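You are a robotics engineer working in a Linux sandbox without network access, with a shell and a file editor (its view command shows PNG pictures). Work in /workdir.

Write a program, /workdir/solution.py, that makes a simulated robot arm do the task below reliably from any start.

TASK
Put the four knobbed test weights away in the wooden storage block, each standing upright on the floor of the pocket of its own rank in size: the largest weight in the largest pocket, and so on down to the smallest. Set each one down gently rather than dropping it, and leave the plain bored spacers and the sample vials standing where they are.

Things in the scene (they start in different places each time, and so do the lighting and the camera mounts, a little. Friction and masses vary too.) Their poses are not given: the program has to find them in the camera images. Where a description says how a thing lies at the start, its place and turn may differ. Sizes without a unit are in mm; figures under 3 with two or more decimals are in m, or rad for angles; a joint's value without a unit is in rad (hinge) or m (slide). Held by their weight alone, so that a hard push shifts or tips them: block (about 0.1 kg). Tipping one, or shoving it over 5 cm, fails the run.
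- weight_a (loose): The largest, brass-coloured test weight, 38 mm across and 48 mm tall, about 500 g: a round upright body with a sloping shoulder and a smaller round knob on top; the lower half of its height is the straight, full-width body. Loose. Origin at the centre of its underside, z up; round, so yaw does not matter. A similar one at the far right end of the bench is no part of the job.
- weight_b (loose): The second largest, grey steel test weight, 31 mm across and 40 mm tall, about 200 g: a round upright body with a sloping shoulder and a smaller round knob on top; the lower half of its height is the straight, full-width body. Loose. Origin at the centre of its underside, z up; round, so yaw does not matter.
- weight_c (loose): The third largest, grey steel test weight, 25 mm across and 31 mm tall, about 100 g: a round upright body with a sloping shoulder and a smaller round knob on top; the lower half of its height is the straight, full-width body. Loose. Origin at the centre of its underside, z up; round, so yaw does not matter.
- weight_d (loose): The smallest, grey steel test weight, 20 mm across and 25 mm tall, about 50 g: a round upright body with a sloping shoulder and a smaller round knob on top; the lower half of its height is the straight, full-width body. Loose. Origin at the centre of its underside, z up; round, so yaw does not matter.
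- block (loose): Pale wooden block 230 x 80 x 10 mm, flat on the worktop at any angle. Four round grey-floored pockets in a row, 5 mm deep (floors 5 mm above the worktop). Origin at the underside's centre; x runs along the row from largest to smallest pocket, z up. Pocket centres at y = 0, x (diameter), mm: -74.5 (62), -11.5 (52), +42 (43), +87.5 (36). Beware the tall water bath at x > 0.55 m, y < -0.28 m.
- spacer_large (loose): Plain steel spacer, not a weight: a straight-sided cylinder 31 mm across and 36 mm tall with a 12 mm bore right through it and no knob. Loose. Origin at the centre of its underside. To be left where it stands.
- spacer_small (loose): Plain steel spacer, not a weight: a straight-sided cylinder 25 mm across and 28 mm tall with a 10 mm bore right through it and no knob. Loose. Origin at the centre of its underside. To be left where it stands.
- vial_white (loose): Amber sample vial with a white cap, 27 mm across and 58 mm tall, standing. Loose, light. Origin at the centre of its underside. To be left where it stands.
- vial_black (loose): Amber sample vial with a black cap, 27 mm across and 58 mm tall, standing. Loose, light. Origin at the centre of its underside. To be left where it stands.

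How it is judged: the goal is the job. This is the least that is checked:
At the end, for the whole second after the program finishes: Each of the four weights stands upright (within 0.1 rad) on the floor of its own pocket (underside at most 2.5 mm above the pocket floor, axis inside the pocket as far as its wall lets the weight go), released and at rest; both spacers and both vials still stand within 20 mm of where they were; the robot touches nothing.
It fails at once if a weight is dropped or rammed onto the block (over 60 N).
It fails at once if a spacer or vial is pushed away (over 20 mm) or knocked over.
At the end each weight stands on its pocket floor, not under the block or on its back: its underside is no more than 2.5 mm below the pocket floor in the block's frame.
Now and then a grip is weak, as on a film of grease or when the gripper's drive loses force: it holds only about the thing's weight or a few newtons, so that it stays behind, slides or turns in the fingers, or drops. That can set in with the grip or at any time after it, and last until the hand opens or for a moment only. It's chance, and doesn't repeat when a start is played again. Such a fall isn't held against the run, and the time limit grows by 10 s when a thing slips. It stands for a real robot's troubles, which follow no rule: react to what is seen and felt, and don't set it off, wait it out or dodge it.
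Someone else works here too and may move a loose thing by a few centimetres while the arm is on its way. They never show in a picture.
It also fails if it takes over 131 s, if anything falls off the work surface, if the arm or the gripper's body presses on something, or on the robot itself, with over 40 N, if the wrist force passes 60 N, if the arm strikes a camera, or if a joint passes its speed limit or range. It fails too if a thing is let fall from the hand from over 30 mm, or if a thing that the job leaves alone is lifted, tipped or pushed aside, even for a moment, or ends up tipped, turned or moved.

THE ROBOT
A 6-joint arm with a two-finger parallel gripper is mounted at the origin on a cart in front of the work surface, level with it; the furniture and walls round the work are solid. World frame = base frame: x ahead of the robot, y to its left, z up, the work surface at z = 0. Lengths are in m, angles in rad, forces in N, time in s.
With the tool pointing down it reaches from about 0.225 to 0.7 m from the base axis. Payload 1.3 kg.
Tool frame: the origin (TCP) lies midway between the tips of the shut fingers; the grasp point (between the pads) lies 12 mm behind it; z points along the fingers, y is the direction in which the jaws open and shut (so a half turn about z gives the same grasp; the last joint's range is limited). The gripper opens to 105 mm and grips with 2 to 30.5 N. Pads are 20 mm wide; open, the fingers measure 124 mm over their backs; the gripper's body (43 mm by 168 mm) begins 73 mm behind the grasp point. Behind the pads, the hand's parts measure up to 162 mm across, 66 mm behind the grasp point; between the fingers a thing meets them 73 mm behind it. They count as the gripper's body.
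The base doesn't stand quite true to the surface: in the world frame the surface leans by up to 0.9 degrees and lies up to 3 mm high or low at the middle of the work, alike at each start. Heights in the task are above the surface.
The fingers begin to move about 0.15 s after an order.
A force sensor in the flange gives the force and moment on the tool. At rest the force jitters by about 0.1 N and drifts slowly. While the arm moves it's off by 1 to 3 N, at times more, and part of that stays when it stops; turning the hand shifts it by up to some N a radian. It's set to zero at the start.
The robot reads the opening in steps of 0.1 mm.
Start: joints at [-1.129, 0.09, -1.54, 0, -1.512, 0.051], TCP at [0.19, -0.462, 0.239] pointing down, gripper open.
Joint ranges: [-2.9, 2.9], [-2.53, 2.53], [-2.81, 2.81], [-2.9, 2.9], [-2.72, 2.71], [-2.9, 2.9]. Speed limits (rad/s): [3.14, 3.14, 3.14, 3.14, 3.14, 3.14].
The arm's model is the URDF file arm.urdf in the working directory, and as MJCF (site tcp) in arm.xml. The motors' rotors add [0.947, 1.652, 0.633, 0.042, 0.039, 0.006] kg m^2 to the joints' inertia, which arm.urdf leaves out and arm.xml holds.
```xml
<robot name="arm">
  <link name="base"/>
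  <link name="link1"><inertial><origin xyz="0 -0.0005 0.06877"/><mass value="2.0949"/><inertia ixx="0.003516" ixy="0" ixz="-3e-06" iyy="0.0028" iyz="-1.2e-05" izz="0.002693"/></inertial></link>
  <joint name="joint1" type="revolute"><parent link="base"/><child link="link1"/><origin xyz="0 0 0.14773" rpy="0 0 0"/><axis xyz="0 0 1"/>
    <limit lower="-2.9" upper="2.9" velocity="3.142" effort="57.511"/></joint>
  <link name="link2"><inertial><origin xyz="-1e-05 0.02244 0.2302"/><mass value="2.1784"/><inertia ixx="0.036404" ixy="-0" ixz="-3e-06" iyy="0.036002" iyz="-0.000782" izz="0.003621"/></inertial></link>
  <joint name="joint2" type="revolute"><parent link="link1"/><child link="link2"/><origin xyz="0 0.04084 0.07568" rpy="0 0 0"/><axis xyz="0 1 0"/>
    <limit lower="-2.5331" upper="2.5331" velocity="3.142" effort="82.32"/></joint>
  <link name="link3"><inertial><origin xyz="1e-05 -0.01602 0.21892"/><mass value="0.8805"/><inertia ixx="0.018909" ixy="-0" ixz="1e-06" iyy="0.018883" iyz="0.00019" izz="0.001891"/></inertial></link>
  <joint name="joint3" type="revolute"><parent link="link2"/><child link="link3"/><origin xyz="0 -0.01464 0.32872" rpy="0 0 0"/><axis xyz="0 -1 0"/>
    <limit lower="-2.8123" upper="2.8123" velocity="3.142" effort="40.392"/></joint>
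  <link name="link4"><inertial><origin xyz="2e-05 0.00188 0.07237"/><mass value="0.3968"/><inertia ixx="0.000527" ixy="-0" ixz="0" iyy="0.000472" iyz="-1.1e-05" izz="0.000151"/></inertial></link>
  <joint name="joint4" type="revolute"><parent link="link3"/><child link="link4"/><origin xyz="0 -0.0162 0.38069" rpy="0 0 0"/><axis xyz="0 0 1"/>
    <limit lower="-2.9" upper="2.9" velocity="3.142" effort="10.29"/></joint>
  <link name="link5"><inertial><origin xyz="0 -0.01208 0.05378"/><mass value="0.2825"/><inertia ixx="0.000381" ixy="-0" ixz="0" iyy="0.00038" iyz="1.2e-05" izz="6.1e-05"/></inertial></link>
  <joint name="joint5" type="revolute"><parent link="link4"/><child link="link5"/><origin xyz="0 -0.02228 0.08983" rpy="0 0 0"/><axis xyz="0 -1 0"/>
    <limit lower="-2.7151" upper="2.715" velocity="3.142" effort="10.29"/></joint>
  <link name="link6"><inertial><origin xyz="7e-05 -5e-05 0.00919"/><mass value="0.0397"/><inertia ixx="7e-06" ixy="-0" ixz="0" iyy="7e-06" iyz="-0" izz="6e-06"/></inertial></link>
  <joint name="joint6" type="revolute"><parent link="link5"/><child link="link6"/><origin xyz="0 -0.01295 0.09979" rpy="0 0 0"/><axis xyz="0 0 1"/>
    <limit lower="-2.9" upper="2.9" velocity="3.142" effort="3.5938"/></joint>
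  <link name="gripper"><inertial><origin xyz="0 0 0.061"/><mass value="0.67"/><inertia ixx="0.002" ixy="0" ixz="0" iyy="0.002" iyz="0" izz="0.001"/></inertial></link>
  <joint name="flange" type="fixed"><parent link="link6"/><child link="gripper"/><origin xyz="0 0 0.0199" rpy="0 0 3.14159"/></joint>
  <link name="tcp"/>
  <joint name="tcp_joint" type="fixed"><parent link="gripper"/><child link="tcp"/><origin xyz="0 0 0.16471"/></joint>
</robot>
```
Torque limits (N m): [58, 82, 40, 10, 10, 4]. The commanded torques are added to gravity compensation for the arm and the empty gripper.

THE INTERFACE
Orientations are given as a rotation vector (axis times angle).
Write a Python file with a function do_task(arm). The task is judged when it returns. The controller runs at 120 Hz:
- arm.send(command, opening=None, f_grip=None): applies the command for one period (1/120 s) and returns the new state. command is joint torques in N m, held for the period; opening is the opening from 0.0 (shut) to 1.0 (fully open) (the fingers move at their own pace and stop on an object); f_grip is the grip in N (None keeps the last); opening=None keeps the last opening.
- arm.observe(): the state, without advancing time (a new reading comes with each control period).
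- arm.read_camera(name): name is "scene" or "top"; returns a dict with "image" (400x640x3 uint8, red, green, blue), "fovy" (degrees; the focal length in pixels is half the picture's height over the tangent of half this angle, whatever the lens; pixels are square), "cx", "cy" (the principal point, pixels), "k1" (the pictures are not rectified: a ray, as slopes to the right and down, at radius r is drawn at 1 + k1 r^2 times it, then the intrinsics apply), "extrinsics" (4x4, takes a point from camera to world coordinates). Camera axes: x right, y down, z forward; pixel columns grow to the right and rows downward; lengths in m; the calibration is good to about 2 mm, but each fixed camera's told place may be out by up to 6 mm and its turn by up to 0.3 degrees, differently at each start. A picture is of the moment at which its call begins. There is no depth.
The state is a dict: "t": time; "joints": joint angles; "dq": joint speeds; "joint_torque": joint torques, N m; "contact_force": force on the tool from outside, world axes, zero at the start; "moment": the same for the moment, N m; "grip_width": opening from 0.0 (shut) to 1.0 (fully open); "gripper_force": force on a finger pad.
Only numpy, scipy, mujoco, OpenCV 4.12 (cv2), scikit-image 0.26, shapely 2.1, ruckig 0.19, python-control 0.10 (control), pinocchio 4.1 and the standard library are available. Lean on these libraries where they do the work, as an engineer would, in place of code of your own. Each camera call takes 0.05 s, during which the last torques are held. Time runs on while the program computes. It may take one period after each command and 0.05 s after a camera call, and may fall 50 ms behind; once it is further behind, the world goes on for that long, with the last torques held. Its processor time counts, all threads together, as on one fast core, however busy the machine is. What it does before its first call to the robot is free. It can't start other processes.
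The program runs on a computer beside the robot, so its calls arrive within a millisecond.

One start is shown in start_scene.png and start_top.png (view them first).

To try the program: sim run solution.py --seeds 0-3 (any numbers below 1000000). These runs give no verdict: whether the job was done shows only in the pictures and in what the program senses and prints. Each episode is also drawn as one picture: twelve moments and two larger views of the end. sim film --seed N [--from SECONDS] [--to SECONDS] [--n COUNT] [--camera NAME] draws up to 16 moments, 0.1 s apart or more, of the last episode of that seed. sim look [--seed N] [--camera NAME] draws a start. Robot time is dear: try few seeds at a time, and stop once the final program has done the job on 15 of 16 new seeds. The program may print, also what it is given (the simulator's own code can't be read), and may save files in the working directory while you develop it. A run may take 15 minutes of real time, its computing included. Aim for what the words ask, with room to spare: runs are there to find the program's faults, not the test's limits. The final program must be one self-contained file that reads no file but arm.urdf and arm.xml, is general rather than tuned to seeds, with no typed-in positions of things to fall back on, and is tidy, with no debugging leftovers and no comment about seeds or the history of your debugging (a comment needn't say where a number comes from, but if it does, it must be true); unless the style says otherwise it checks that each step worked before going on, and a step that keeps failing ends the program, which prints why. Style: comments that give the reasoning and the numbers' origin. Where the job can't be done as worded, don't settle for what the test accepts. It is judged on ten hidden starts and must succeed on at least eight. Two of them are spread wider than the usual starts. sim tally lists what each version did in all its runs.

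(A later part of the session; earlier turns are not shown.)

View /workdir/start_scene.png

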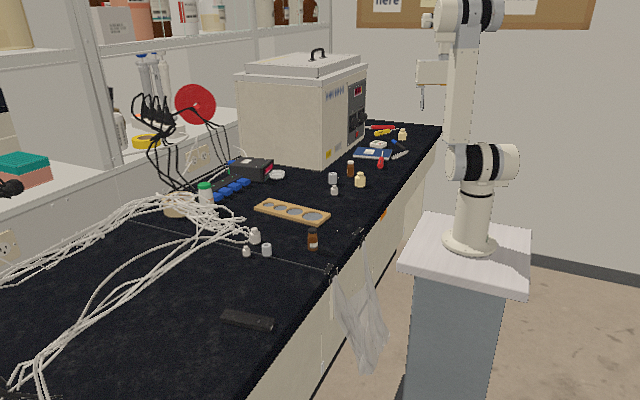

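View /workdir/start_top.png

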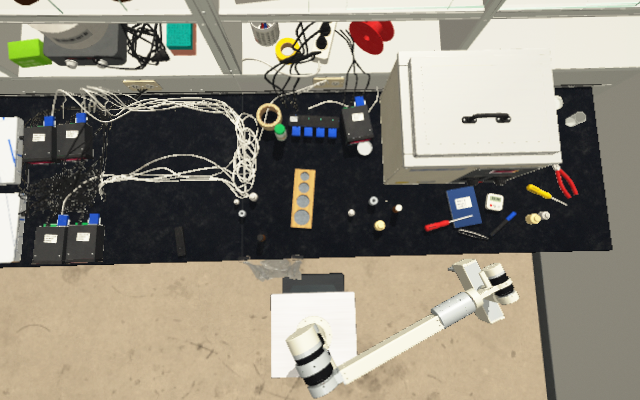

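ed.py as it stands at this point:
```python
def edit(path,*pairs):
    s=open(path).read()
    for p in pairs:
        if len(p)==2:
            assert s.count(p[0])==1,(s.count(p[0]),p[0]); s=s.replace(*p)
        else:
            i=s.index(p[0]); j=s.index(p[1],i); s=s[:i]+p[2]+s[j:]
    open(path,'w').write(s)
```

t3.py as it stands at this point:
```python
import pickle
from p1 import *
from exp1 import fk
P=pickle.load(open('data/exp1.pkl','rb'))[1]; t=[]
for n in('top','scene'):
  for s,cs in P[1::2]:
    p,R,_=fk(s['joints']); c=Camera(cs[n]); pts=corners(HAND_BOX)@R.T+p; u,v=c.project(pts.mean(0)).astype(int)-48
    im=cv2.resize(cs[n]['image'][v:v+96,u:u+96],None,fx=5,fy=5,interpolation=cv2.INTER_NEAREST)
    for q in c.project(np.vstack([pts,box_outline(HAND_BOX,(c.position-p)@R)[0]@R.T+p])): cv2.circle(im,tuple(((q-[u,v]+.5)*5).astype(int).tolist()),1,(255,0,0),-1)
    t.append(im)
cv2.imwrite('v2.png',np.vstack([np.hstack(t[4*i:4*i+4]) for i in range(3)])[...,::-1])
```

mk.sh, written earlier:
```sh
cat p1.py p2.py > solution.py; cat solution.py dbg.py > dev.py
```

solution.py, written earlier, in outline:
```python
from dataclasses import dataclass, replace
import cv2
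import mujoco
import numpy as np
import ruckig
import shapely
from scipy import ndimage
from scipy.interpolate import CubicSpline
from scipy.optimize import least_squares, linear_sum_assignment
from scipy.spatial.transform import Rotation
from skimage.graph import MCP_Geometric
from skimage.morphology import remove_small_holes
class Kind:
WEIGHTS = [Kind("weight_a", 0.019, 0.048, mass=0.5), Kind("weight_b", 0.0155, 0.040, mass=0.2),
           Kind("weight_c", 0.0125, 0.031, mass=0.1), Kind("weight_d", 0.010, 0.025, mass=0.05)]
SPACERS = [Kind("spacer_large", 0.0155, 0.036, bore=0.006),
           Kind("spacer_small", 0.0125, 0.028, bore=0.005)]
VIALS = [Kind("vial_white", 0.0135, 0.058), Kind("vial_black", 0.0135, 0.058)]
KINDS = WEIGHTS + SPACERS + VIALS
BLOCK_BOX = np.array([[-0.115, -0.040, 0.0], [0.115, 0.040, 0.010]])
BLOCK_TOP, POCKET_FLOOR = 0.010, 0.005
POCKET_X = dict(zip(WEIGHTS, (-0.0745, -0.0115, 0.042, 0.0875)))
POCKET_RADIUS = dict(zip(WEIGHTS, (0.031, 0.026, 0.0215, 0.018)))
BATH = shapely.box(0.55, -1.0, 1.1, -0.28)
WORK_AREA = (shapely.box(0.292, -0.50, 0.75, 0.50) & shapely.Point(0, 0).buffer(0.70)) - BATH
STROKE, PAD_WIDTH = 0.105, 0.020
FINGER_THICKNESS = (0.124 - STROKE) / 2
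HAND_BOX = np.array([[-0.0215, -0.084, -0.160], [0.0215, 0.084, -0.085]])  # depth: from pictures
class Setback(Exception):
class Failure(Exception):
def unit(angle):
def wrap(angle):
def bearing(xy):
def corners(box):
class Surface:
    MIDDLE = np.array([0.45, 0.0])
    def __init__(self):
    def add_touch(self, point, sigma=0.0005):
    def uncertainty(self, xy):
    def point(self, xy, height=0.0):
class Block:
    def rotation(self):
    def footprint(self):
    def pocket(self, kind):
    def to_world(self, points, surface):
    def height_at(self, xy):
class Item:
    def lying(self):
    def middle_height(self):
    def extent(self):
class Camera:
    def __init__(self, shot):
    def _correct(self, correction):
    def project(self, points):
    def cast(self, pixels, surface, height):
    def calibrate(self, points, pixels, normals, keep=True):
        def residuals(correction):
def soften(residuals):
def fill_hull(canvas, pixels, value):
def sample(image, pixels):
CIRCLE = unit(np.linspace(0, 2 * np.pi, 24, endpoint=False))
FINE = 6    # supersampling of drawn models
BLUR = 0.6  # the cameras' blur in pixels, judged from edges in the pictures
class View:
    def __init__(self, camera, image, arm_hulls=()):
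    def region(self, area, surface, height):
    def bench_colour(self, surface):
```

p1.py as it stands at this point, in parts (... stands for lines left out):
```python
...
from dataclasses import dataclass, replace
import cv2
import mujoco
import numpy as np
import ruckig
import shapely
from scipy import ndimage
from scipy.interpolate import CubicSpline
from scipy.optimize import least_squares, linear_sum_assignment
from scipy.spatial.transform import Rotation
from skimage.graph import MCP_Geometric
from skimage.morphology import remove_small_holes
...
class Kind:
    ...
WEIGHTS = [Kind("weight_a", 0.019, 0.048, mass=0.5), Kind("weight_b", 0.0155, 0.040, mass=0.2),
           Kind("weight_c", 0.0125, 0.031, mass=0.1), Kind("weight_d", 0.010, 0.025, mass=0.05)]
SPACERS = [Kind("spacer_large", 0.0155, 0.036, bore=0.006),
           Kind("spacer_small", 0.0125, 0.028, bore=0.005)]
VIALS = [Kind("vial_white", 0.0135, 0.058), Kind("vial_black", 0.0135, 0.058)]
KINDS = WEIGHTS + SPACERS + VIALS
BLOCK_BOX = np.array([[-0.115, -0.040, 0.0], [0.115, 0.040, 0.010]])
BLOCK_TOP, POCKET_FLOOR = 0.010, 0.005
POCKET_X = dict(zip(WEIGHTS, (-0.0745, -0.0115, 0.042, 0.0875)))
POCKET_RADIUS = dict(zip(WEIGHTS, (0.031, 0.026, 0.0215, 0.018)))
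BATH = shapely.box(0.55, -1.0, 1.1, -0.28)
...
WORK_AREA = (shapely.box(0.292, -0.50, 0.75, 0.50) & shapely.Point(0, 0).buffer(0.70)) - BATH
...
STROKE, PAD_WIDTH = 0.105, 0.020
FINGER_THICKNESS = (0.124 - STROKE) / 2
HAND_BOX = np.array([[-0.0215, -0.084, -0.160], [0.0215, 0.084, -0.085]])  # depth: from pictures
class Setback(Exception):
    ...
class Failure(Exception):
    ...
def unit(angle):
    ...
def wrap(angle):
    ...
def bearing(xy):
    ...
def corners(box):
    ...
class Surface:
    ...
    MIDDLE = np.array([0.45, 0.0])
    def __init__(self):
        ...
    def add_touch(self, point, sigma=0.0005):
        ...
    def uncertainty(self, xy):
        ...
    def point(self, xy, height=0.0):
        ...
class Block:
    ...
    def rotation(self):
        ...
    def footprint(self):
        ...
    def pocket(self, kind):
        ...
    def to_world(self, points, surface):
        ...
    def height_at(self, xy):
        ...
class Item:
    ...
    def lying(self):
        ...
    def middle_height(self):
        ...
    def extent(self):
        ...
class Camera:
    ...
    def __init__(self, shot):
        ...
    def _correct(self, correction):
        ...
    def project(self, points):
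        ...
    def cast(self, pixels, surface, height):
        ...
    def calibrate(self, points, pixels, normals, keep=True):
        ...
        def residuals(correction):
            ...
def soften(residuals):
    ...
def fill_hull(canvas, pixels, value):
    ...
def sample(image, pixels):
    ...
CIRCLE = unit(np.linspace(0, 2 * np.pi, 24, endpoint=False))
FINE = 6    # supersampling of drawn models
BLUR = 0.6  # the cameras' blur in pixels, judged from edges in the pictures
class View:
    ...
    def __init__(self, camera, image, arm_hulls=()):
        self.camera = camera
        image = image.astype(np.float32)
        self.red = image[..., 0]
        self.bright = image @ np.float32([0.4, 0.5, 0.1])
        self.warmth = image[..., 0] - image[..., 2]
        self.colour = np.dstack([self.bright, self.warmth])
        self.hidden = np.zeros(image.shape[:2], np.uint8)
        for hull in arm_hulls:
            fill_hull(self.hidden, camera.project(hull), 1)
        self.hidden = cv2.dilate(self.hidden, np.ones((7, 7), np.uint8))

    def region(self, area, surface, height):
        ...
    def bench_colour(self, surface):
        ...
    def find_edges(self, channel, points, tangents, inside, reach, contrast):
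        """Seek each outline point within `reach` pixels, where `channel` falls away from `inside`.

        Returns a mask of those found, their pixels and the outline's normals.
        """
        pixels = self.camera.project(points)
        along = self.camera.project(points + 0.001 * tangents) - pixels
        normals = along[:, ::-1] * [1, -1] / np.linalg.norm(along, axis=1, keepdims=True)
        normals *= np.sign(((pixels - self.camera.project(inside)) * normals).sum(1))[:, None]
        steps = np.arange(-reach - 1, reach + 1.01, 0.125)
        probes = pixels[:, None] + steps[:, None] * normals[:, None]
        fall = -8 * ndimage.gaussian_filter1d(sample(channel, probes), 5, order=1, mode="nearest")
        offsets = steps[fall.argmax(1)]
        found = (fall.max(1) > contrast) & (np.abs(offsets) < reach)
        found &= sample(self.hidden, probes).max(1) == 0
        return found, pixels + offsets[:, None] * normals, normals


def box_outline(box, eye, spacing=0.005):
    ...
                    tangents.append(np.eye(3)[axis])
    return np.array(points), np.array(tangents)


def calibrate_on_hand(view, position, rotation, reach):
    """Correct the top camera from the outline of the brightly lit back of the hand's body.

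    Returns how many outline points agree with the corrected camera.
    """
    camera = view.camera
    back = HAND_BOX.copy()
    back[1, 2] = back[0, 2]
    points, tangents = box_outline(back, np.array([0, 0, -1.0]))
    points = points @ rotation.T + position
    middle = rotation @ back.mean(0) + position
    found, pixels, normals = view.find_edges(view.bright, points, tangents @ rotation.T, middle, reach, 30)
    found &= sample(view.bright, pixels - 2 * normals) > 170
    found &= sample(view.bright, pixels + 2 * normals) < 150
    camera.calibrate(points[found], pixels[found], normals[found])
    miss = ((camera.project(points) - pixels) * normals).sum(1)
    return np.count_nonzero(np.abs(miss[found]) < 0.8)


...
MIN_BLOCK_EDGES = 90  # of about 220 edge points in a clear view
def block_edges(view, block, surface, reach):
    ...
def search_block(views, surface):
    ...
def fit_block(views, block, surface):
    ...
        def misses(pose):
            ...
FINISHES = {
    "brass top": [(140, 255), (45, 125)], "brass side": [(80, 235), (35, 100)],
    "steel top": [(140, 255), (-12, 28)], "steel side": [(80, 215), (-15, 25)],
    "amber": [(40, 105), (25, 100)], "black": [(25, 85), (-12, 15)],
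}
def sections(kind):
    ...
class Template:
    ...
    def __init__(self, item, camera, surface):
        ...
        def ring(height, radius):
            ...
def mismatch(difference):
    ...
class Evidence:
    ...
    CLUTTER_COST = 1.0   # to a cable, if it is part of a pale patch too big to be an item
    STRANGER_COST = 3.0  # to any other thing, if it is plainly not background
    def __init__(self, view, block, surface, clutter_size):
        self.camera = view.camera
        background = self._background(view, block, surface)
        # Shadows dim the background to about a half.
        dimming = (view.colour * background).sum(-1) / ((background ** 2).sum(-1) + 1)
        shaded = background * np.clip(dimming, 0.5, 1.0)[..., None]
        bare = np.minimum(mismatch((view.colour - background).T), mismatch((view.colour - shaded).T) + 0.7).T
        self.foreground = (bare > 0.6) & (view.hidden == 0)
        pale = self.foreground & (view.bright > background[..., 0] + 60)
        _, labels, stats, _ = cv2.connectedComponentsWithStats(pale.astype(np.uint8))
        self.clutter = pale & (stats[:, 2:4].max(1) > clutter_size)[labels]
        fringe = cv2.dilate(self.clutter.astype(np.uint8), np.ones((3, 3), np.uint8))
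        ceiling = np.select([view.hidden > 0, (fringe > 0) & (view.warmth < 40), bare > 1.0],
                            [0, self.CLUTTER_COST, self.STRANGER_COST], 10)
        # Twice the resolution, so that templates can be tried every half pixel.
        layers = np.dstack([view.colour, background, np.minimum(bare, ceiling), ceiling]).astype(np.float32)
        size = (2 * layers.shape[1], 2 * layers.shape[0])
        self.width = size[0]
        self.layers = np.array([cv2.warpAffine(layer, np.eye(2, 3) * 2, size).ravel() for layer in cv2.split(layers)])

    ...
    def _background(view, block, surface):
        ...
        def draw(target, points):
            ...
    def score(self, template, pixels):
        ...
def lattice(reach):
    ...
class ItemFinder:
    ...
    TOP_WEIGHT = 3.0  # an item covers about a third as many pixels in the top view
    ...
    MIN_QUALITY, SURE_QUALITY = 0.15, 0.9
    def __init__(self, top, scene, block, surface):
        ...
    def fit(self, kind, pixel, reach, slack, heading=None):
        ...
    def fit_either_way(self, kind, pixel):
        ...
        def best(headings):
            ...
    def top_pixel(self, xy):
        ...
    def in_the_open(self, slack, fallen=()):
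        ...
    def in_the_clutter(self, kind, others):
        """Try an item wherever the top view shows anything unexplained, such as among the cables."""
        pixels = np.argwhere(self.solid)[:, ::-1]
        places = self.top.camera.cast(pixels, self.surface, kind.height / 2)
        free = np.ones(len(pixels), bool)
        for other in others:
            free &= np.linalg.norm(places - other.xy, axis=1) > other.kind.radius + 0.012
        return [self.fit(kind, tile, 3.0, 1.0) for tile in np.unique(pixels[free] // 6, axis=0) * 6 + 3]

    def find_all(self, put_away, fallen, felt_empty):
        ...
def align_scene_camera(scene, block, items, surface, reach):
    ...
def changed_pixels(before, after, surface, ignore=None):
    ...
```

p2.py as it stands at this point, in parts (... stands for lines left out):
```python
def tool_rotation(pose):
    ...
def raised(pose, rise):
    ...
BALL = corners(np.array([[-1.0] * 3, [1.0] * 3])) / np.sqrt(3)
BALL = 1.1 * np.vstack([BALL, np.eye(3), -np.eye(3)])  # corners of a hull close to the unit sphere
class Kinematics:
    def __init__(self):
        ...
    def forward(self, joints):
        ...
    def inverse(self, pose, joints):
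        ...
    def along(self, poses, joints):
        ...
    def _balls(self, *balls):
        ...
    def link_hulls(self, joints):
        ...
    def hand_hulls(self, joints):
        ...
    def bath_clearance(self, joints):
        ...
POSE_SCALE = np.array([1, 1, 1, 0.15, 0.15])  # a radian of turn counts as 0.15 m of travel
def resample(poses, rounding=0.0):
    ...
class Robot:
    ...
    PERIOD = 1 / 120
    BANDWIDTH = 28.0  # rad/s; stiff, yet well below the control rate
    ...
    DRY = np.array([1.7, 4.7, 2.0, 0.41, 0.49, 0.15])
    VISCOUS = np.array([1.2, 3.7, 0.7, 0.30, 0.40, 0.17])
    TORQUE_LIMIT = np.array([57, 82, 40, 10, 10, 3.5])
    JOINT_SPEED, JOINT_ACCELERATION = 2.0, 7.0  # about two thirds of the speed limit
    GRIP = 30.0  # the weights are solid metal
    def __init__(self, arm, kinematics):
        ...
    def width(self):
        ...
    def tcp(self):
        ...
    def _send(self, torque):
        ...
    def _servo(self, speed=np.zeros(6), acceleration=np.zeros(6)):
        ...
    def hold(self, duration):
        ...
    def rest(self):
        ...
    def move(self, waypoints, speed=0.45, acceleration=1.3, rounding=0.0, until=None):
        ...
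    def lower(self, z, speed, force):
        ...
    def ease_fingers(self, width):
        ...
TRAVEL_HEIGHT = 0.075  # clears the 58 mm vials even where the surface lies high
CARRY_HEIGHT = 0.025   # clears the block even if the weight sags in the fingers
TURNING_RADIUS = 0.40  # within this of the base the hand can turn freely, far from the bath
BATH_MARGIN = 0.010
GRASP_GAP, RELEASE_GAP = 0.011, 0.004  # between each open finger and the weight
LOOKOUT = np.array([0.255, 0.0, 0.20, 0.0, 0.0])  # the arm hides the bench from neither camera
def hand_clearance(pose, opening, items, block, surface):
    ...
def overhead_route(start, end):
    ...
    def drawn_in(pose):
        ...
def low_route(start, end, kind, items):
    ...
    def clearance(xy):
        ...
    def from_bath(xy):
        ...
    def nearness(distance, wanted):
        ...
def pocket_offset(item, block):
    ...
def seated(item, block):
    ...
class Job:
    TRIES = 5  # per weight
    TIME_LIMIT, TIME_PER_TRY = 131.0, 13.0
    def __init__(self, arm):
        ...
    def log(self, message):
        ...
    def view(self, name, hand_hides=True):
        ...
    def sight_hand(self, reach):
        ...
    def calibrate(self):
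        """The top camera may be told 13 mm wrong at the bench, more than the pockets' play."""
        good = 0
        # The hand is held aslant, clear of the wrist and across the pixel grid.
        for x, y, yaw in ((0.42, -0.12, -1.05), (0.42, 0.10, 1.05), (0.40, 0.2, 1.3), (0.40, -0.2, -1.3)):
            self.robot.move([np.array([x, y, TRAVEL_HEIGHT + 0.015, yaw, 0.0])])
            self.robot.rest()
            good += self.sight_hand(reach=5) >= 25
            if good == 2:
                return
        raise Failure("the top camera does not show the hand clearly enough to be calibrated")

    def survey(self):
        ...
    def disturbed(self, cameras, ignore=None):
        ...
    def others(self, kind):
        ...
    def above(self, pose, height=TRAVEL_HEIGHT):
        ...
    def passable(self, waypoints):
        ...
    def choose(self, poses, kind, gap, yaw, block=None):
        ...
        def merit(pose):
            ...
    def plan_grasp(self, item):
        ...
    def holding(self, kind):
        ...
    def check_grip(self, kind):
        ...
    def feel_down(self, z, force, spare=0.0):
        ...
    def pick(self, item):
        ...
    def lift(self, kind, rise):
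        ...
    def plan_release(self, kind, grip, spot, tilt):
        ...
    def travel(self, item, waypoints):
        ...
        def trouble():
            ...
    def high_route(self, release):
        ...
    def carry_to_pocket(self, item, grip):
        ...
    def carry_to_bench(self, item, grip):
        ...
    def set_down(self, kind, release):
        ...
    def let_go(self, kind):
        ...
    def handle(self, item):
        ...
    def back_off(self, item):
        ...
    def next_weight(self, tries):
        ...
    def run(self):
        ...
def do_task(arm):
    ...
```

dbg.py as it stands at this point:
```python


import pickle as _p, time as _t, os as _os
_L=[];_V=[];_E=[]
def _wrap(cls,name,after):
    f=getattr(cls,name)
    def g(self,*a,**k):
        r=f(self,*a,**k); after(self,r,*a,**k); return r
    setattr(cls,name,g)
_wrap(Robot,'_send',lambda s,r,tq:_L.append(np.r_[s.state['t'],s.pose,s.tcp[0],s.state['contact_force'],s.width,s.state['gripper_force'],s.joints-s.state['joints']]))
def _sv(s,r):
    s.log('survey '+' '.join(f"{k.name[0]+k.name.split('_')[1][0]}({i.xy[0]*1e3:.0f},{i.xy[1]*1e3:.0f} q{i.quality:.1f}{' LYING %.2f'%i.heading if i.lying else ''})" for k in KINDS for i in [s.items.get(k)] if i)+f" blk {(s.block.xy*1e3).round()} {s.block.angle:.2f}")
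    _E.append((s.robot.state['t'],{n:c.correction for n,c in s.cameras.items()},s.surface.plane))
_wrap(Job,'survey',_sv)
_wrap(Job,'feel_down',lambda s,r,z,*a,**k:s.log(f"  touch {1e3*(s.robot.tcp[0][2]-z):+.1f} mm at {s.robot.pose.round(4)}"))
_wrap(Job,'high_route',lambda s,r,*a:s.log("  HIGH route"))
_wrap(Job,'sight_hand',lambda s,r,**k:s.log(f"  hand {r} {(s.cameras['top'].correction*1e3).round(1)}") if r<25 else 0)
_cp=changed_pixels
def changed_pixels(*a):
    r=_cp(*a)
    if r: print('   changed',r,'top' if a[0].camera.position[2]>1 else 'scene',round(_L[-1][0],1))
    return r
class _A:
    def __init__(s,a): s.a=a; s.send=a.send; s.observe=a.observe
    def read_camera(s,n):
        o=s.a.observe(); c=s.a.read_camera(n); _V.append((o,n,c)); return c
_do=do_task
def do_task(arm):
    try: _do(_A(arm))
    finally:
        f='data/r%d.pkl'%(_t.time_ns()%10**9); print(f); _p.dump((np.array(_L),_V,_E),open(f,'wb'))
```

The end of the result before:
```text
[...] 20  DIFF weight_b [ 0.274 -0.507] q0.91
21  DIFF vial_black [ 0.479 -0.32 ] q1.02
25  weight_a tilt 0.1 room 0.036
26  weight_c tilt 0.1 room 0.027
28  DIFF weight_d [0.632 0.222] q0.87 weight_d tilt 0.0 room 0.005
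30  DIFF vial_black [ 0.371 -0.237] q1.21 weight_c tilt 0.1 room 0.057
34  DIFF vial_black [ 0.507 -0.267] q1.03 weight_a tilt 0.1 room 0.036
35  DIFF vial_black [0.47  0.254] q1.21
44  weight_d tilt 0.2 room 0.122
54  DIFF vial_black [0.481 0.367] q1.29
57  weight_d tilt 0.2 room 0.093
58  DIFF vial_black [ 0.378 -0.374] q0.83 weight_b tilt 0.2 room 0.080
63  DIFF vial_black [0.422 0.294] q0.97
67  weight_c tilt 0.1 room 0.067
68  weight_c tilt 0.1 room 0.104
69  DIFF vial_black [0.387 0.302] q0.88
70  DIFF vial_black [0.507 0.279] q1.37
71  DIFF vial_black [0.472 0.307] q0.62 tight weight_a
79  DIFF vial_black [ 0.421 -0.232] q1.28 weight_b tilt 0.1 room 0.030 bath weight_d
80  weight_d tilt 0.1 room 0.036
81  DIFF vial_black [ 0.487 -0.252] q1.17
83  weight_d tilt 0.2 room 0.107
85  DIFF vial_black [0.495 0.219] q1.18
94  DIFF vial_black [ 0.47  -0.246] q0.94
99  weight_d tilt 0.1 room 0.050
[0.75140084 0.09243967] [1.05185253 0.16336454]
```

```bash
cd /workdir; python3 - <<'E'
from ed import edit
edit('p1.py',
("pale = self.foreground & (view.bright > background[..., 0] + 60)","pale = (bare > 1.0) & (view.hidden == 0) & (view.bright > 95) & (view.warmth < 40)"),
("        return [self.fit(kind, tile, 3.0, 1.0) for tile in np.unique(pixels[free] // 6, axis=0) * 6 + 3]\n",
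"        fits = [self.fit(kind, tile, 3.0, 1.0) for tile in np.unique(pixels[free] // 6, axis=0) * 6 + 3]\n        return [item for item in fits if shapely.contains_xy(WORK_AREA, *item.xy)]\n"))
E
sh mk.sh; python3 t5.py | grep -E "DIFF w|DIFF s|MISS|NO"; sim run dev.py --seeds 0-1
```

```text
28  DIFF weight_d [0.599 0.317] q0.52
seed 0: ran (7.38 s)
  peaks (forces smoothed over 0.04 s; joint_speed as a share of its limit): {'wrist_N': 1.01, 'joint_speed': 0.59}
  printed:
      1.7 s    hand 15 [ 0.6  1.2 -0.  -1.9  0.9 -0.2 10.6]
      3.2 s    hand 21 [-2.000e-01  1.600e+00  1.800e+00 -2.400e+00 -2.000e-01 -1.800e+00
      4.176e+02]
      4.0 s    hand 20 [ -0.5   1.7   2.7  -2.3  -0.   -3.9 372.8]
      5.9 s    hand 11 [-4.000e-01  1.700e+00  2.900e+00 -2.300e+00 -1.000e-01 -4.400e+00
      3.748e+02]
      5.9 s  giving up: the top camera does not show the hand clearly enough to be calibrated
    data/r735636905.pkl
seed 1: ran (7.38 s)
  peaks (forces smoothed over 0.04 s; joint_speed as a share of its limit): {'wrist_N': 1.02, 'joint_speed': 0.59}
  printed:
      1.7 s    hand 14 [ -1.7  -1.4   0.2   2.3  -2.7   0.4 -49.2]
      3.2 s    hand 9 [ -2.4  -1.2   0.    2.1  -3.7  -0.6 325.9]
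      4.0 s    hand 20 [ -2.5  -1.1   0.9   2.1  -3.7  -1.8 296.5]
      5.9 s    hand 12 [ -2.5  -1.2   0.9   2.1  -3.7  -1.9 297.4]
      5.9 s  giving up: the top camera does not show the hand clearly enough to be calibrated
    data/r65655657.pkl
seed 0 drawn, picture: /workdir/pics/film_6_0.png
seed 1 drawn, picture: /workdir/pics/film_6_1.png
2 run
```

```bash
cd /workdir; cat > t3.py <<'E'
import pickle,sys
from solution import *
K=Kinematics(); t=[]
for f in sys.argv[1:]:
  V=pickle.load(open(f,'rb'))[1]; C=Camera(V[0][2])
  for s,n,sh in V[2:6]:
    p,R,_=K.forward(s['joints']); c=Camera(sh); vw=View(c,sh['image'],K.link_hulls(s['joints'])); print(calibrate_on_hand(vw,p,R,4),len(c.sightings),(c.cast(C.project(np.r_[p[:2],0]),Surface(),0)-p[:2]).round(4))
    u,v=c.project(p+[0,0,.16]).astype(int)-48; im=sh['image'].copy(); im[vw.hidden>0,1]//=2
    im=cv2.resize(im[v:v+96,u:u+96],None,fx=5,fy=5,interpolation=cv2.INTER_NEAREST)
    for q in c.sightings[:,3:5]: cv2.circle(im,tuple(((q-[u,v]+.5)*5).astype(int).tolist()),2,(255,0,0),-1)
    t.append(im)
cv2.imwrite('v2.png',np.vstack([np.hstack(t[4*i:4*i+4]) for i in range(2)])[...,::-1])
E
python3 t3.py data/r735636905.pkl data/r65655657.pkl
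```

View /workdir/v2.png

```text
15 15 [-0.0034  0.0017]
21 21 [-0.0052 -0.0003]
21 21 [-0.0063 -0.0012]
12 12 [-0.0025  0.0018]
14 14 [ 0.0043 -0.005 ]
7 9 [-0.0022 -0.0038]
19 20 [ 0.0029 -0.0071]
11 11 [ 0.0044 -0.005 ]
```

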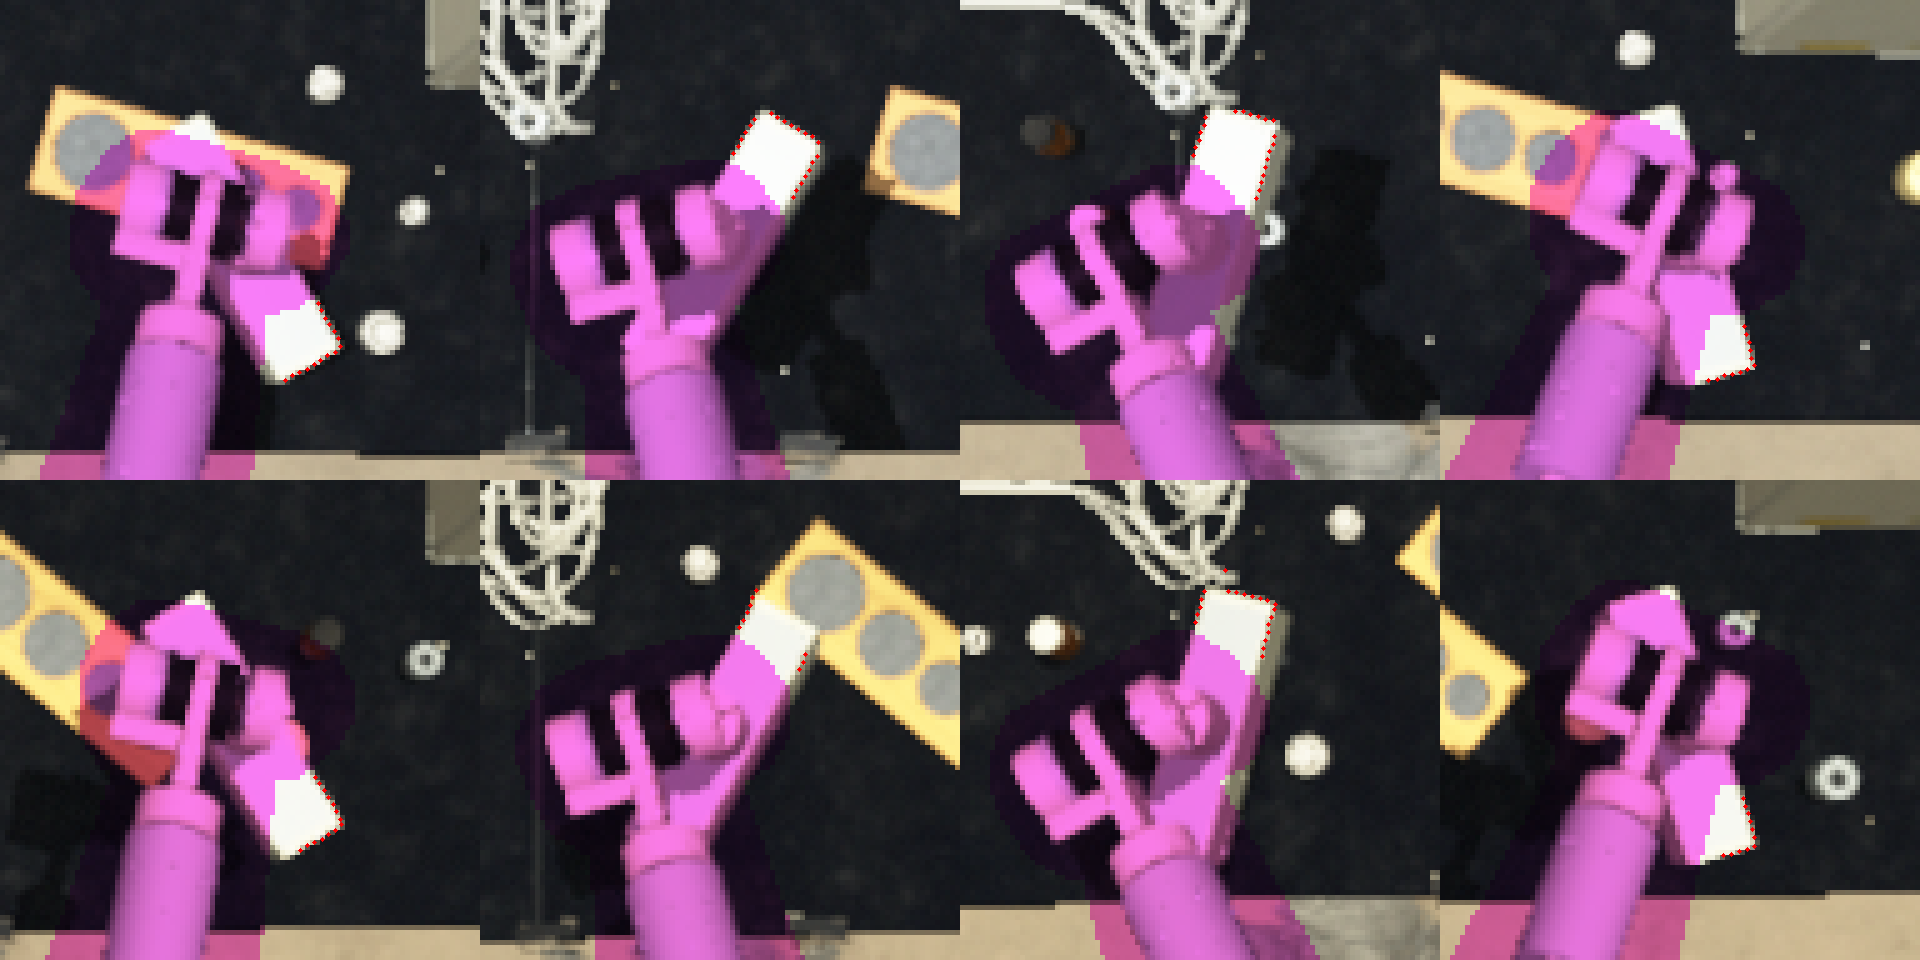

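```bash
cd /workdir; python3 - <<'E'
from ed import edit
edit('p1.py',
("        self.red = image[..., 0]\n","        self.red, self.blue = image[..., 0], image[..., 2]\n"),
("        found &= sample(self.hidden, probes).max(1) == 0\n        return found, pixels + offsets[:, None] * normals, normals",
 "        edges = pixels + offsets[:, None] * normals\n        found &= sample(self.hidden, pixels) + sample(self.hidden, edges) == 0\n        return found, edges, normals"),
("    Returns how many outline points agree with the corrected camera.","    Returns how many of all the points sighted so far pin down the less well known direction."),
("    found, pixels, normals = view.find_edges(view.bright","\n\n# ----",'''    # In blue the hand stands out from the wood as well as from the bench.
    found, pixels, normals = view.find_edges(view.blue, points, tangents @ rotation.T, middle, reach, 20)
    found &= sample(view.blue, pixels - 2 * normals) > 150
    camera.calibrate(points[found], pixels[found], normals[found])
    points, pixels, normals = np.hsplit(camera.sightings, [3, 5])
    agreeing = normals[np.abs(((camera.project(points) - pixels) * normals).sum(1)) < 0.8]
    return np.linalg.eigvalsh(agreeing.T @ agreeing)[0]
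'''))
edit('p2.py',
("        good = 0\n","        raise Failure(\"the top",'''        # The hand is held aslant to the pixel grid, one end sticking out from under the wrist.
        # Each sighting gives at most 8 points on that end, so at least two are taken.
        for x, y, yaw in ((0.42, -0.14, -0.55), (0.40, 0.16, 0.55), (0.38, 0.05, 0.7), (0.40, -0.05, -0.4)):
            self.robot.move([np.array([x, y, TRAVEL_HEIGHT + 0.015, yaw, 0.0])])
            self.robot.rest()
            if self.sight_hand(reach=5) > 11:
                return
'''))
edit('dbg.py',("hand {r} {(s.cameras['top'].correction*1e3).round(1)}\") if r<25 else 0","hand {r:.0f} {(s.cameras['top'].correction*1e3).round(1).tolist()}\")"))
E
sh mk.sh; sim run dev.py --seeds 0-1
```

```text
seed 0: ran (61.63 s, 3.52 s of it while the program computed)
  peaks (forces smoothed over 0.04 s; joint_speed as a share of its limit): {'wrist_N': 5.51, 'joint_speed': 0.58}
  printed:
      1.6 s    hand 3 [0.3, 1.0, -0.2, -1.6, 0.5, -0.4, 201.0]
      3.0 s    hand 16 [-0.3, 1.6, 3.6, -2.5, -0.3, -2.6, 294.8]
      4.3 s  survey wa(464,-428 q2.6) wb(373,-250 q2.8) wc(561,-210 q2.9) wd(464,-277 q3.1) sl(530,268 q0.7) ss(424,197 q2.8) vw(427,323 q2.0) vb(493,362 q1.4) blk [ 489. -106.] 4.45
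      7.1 s    hand 20 [-0.4, 1.6, 3.9, -2.5, -0.2, -2.4, 286.9]
      9.8 s    touch +1.6 mm at [ 0.464  -0.4279  0.0011  0.0404  0.    ]
     18.4 s    touch +1.7 mm at [ 0.5088 -0.034   0.0209  0.1078  0.    ]
     19.6 s  weight_a: set down in its pocket
     20.9 s  survey wa(510,-33 q2.0) wb(373,-249 q2.8) wc(561,-210 q2.9) wd(464,-276 q3.1) sl(530,268 q0.7) ss(424,197 q2.8) vw(426,323 q2.0) vb(493,362 q1.4) blk [ 489. -106.] 4.45
     23.0 s    hand 31 [-0.1, 1.4, 3.8, -2.5, -0.5, -3.8, 324.5]
     25.3 s    touch +0.3 mm at [ 0.3728 -0.249   0.001   0.0648  0.    ]
     31.5 s    touch +1.2 mm at [ 0.4924 -0.0946  0.0185  0.5083  0.    ]
     32.7 s  weight_b: set down in its pocket
     34.0 s  survey wa(510,-35 q1.9) wb(493,-92 q1.6) wc(561,-209 q2.8) wd(464,-276 q3.1) sl(530,268 q0.7) ss(424,197 q2.8) vw(427,323 q2.0) vb(493,362 q1.4) blk [ 489. -106.] 4.45
     36.4 s    hand 39 [-0.2, 1.4, 4.1, -2.6, -0.3, -3.7, 294.6]
     38.6 s    touch +1.6 mm at [ 0.5612 -0.2092  0.0021 -0.6188  0.    ]
     44.2 s    touch -0.1 mm at [ 0.4783 -0.1461  0.0156 -1.1692  0.    ]
     45.4 s  weight_c: set down in its pocket
     46.9 s  survey wa(510,-33 q1.9) wb(492,-91 q1.5) wc(478,-144 q1.6) wd(464,-276 q3.1) sl(529,267 q0.7) ss(424,197 q2.8) vw(426,323 q2.0) vb(493,362 q1.4) blk [ 489. -105.] 4.45
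     49.1 s    hand 45 [0.1, 1.3, 3.9, -2.6, -0.6, -4.0, 313.3]
     51.2 s    touch +0.0 mm at [ 0.4643 -0.2758  0.0015 -0.0125  0.    ]
     56.8 s    touch -0.3 mm at [ 0.4663 -0.1898  0.0137  0.8351  0.    ]
     58.0 s  weight_d: set down in its pocket
     59.6 s  survey wa(509,-32 q1.6) wb(492,-91 q1.1) wc(477,-144 q1.2) wd(466,-188 q1.2) sl(529,267 q0.7) ss(424,197 q2.8) vw(426,322 q2.0) vb(493,361 q1.4) blk [ 489. -105.] 4.45
     59.6 s  done: the weights are seen 1.2, 3.8, 2.7, 2.2 mm from their pockets' centres
    data/r861459944.pkl
seed 1: ran (61.6 s, 2.94 s of it while the program computed)
  peaks (forces smoothed over 0.04 s; joint_speed as a share of its limit): {'wrist_N': 6.13, 'joint_speed': 0.5}
  printed:
      1.6 s    hand 7 [-2.1, -1.4, 0.1, 2.3, -3.4, 0.5, 148.0]
      3.0 s    hand 18 [-2.3, -1.2, 1.6, 2.0, -3.5, -0.3, 216.6]
      4.3 s  survey wa(420,-171 q2.4) wb(389,170 q2.8) wc(564,140 q2.8) wd(480,420 q3.0) sl(369,-351 q2.6) ss(483,-282 q2.8) vw(479,355 q2.3) vb(500,-203 q1.1) blk [493. -12.] 4.02
      6.4 s    hand 26 [-2.3, -1.1, 1.3, 1.9, -3.5, -0.1, 226.8]
      8.8 s    touch +1.8 mm at [ 0.4203 -0.1714  0.0014  0.0056  0.    ]
     15.5 s    touch +1.7 mm at [0.5409 0.0459 0.0212 0.0847 0.    ]
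     16.7 s  weight_a: set down in its pocket
     18.0 s  survey wa(542,46 q2.1) wb(389,170 q2.8) wc(564,140 q2.8) wd(481,421 q3.0) sl(369,-351 q2.6) ss(483,-282 q2.9) vw(479,355 q2.3) vb(499,-203 q1.1) blk [493. -11.] 4.02
     19.9 s    hand 35 [-2.4, -1.4, 0.3, 1.9, -3.5, -0.3, 255.5]
     22.3 s    touch +1.6 mm at [0.3892 0.1697 0.0019 0.019  0.    ]
     28.6 s    touch +0.4 mm at [ 0.5008 -0.0025  0.0187  0.1696  0.    ]
     29.8 s  weight_b: set down in its pocket
     31.1 s  survey wa(542,46 q2.0) wb(502,-4 q1.4) wc(564,140 q2.8) wd(481,419 q3.0) sl(369,-351 q2.6) ss(483,-282 q2.9) vw(480,354 q2.3) vb(499,-203 q1.1) blk [494. -12.] 4.02
     33.1 s    hand 43 [-2.7, -1.0, 0.4, 2.3, -3.2, -1.1, 235.2]
     35.4 s    touch +1.2 mm at [0.5641 0.1396 0.0027 0.2428 0.    ]
     41.8 s    touch -0.4 mm at [ 0.4667 -0.0439  0.0157  0.2553  0.    ]
     43.0 s  weight_c: set down in its pocket
     44.2 s  survey wa(541,46 q2.0) wb(502,-4 q1.3) wc(466,-46 q1.3) wd(481,419 q3.0) sl(369,-351 q2.6) ss(483,-282 q2.8) vw(479,353 q2.3) vb(499,-203 q1.1) blk [493. -12.] 4.02
     46.7 s    hand 51 [-3.5, -1.0, 0.3, 2.4, -2.3, -2.3, 218.3]
     49.0 s    touch +0.1 mm at [0.4807 0.4181 0.0027 0.0622 0.    ]
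     57.3 s    touch -0.4 mm at [ 0.4373 -0.0789  0.0137  0.5197  0.    ]
     58.5 s  weight_d: set down in its pocket
     59.7 s  survey wa(541,46 q1.9) wb(502,-5 q1.1) wc(466,-46 q1.0) wd(437,-80 q1.1) sl(369,-351 q2.6) ss(483,-282 q2.8) vw(479,353 q2.3) vb(499,-203 q1.1) blk [493. -12.] 4.02
     59.7 s  done: the weights are seen 0.5, 2.6, 2.1, 0.4 mm from their pockets' centres
    data/r473262552.pkl
seed 0 drawn, picture: /workdir/pics/film_8_0.png
seed 1 drawn, picture: /workdir/pics/film_8_1.png
2 run
```

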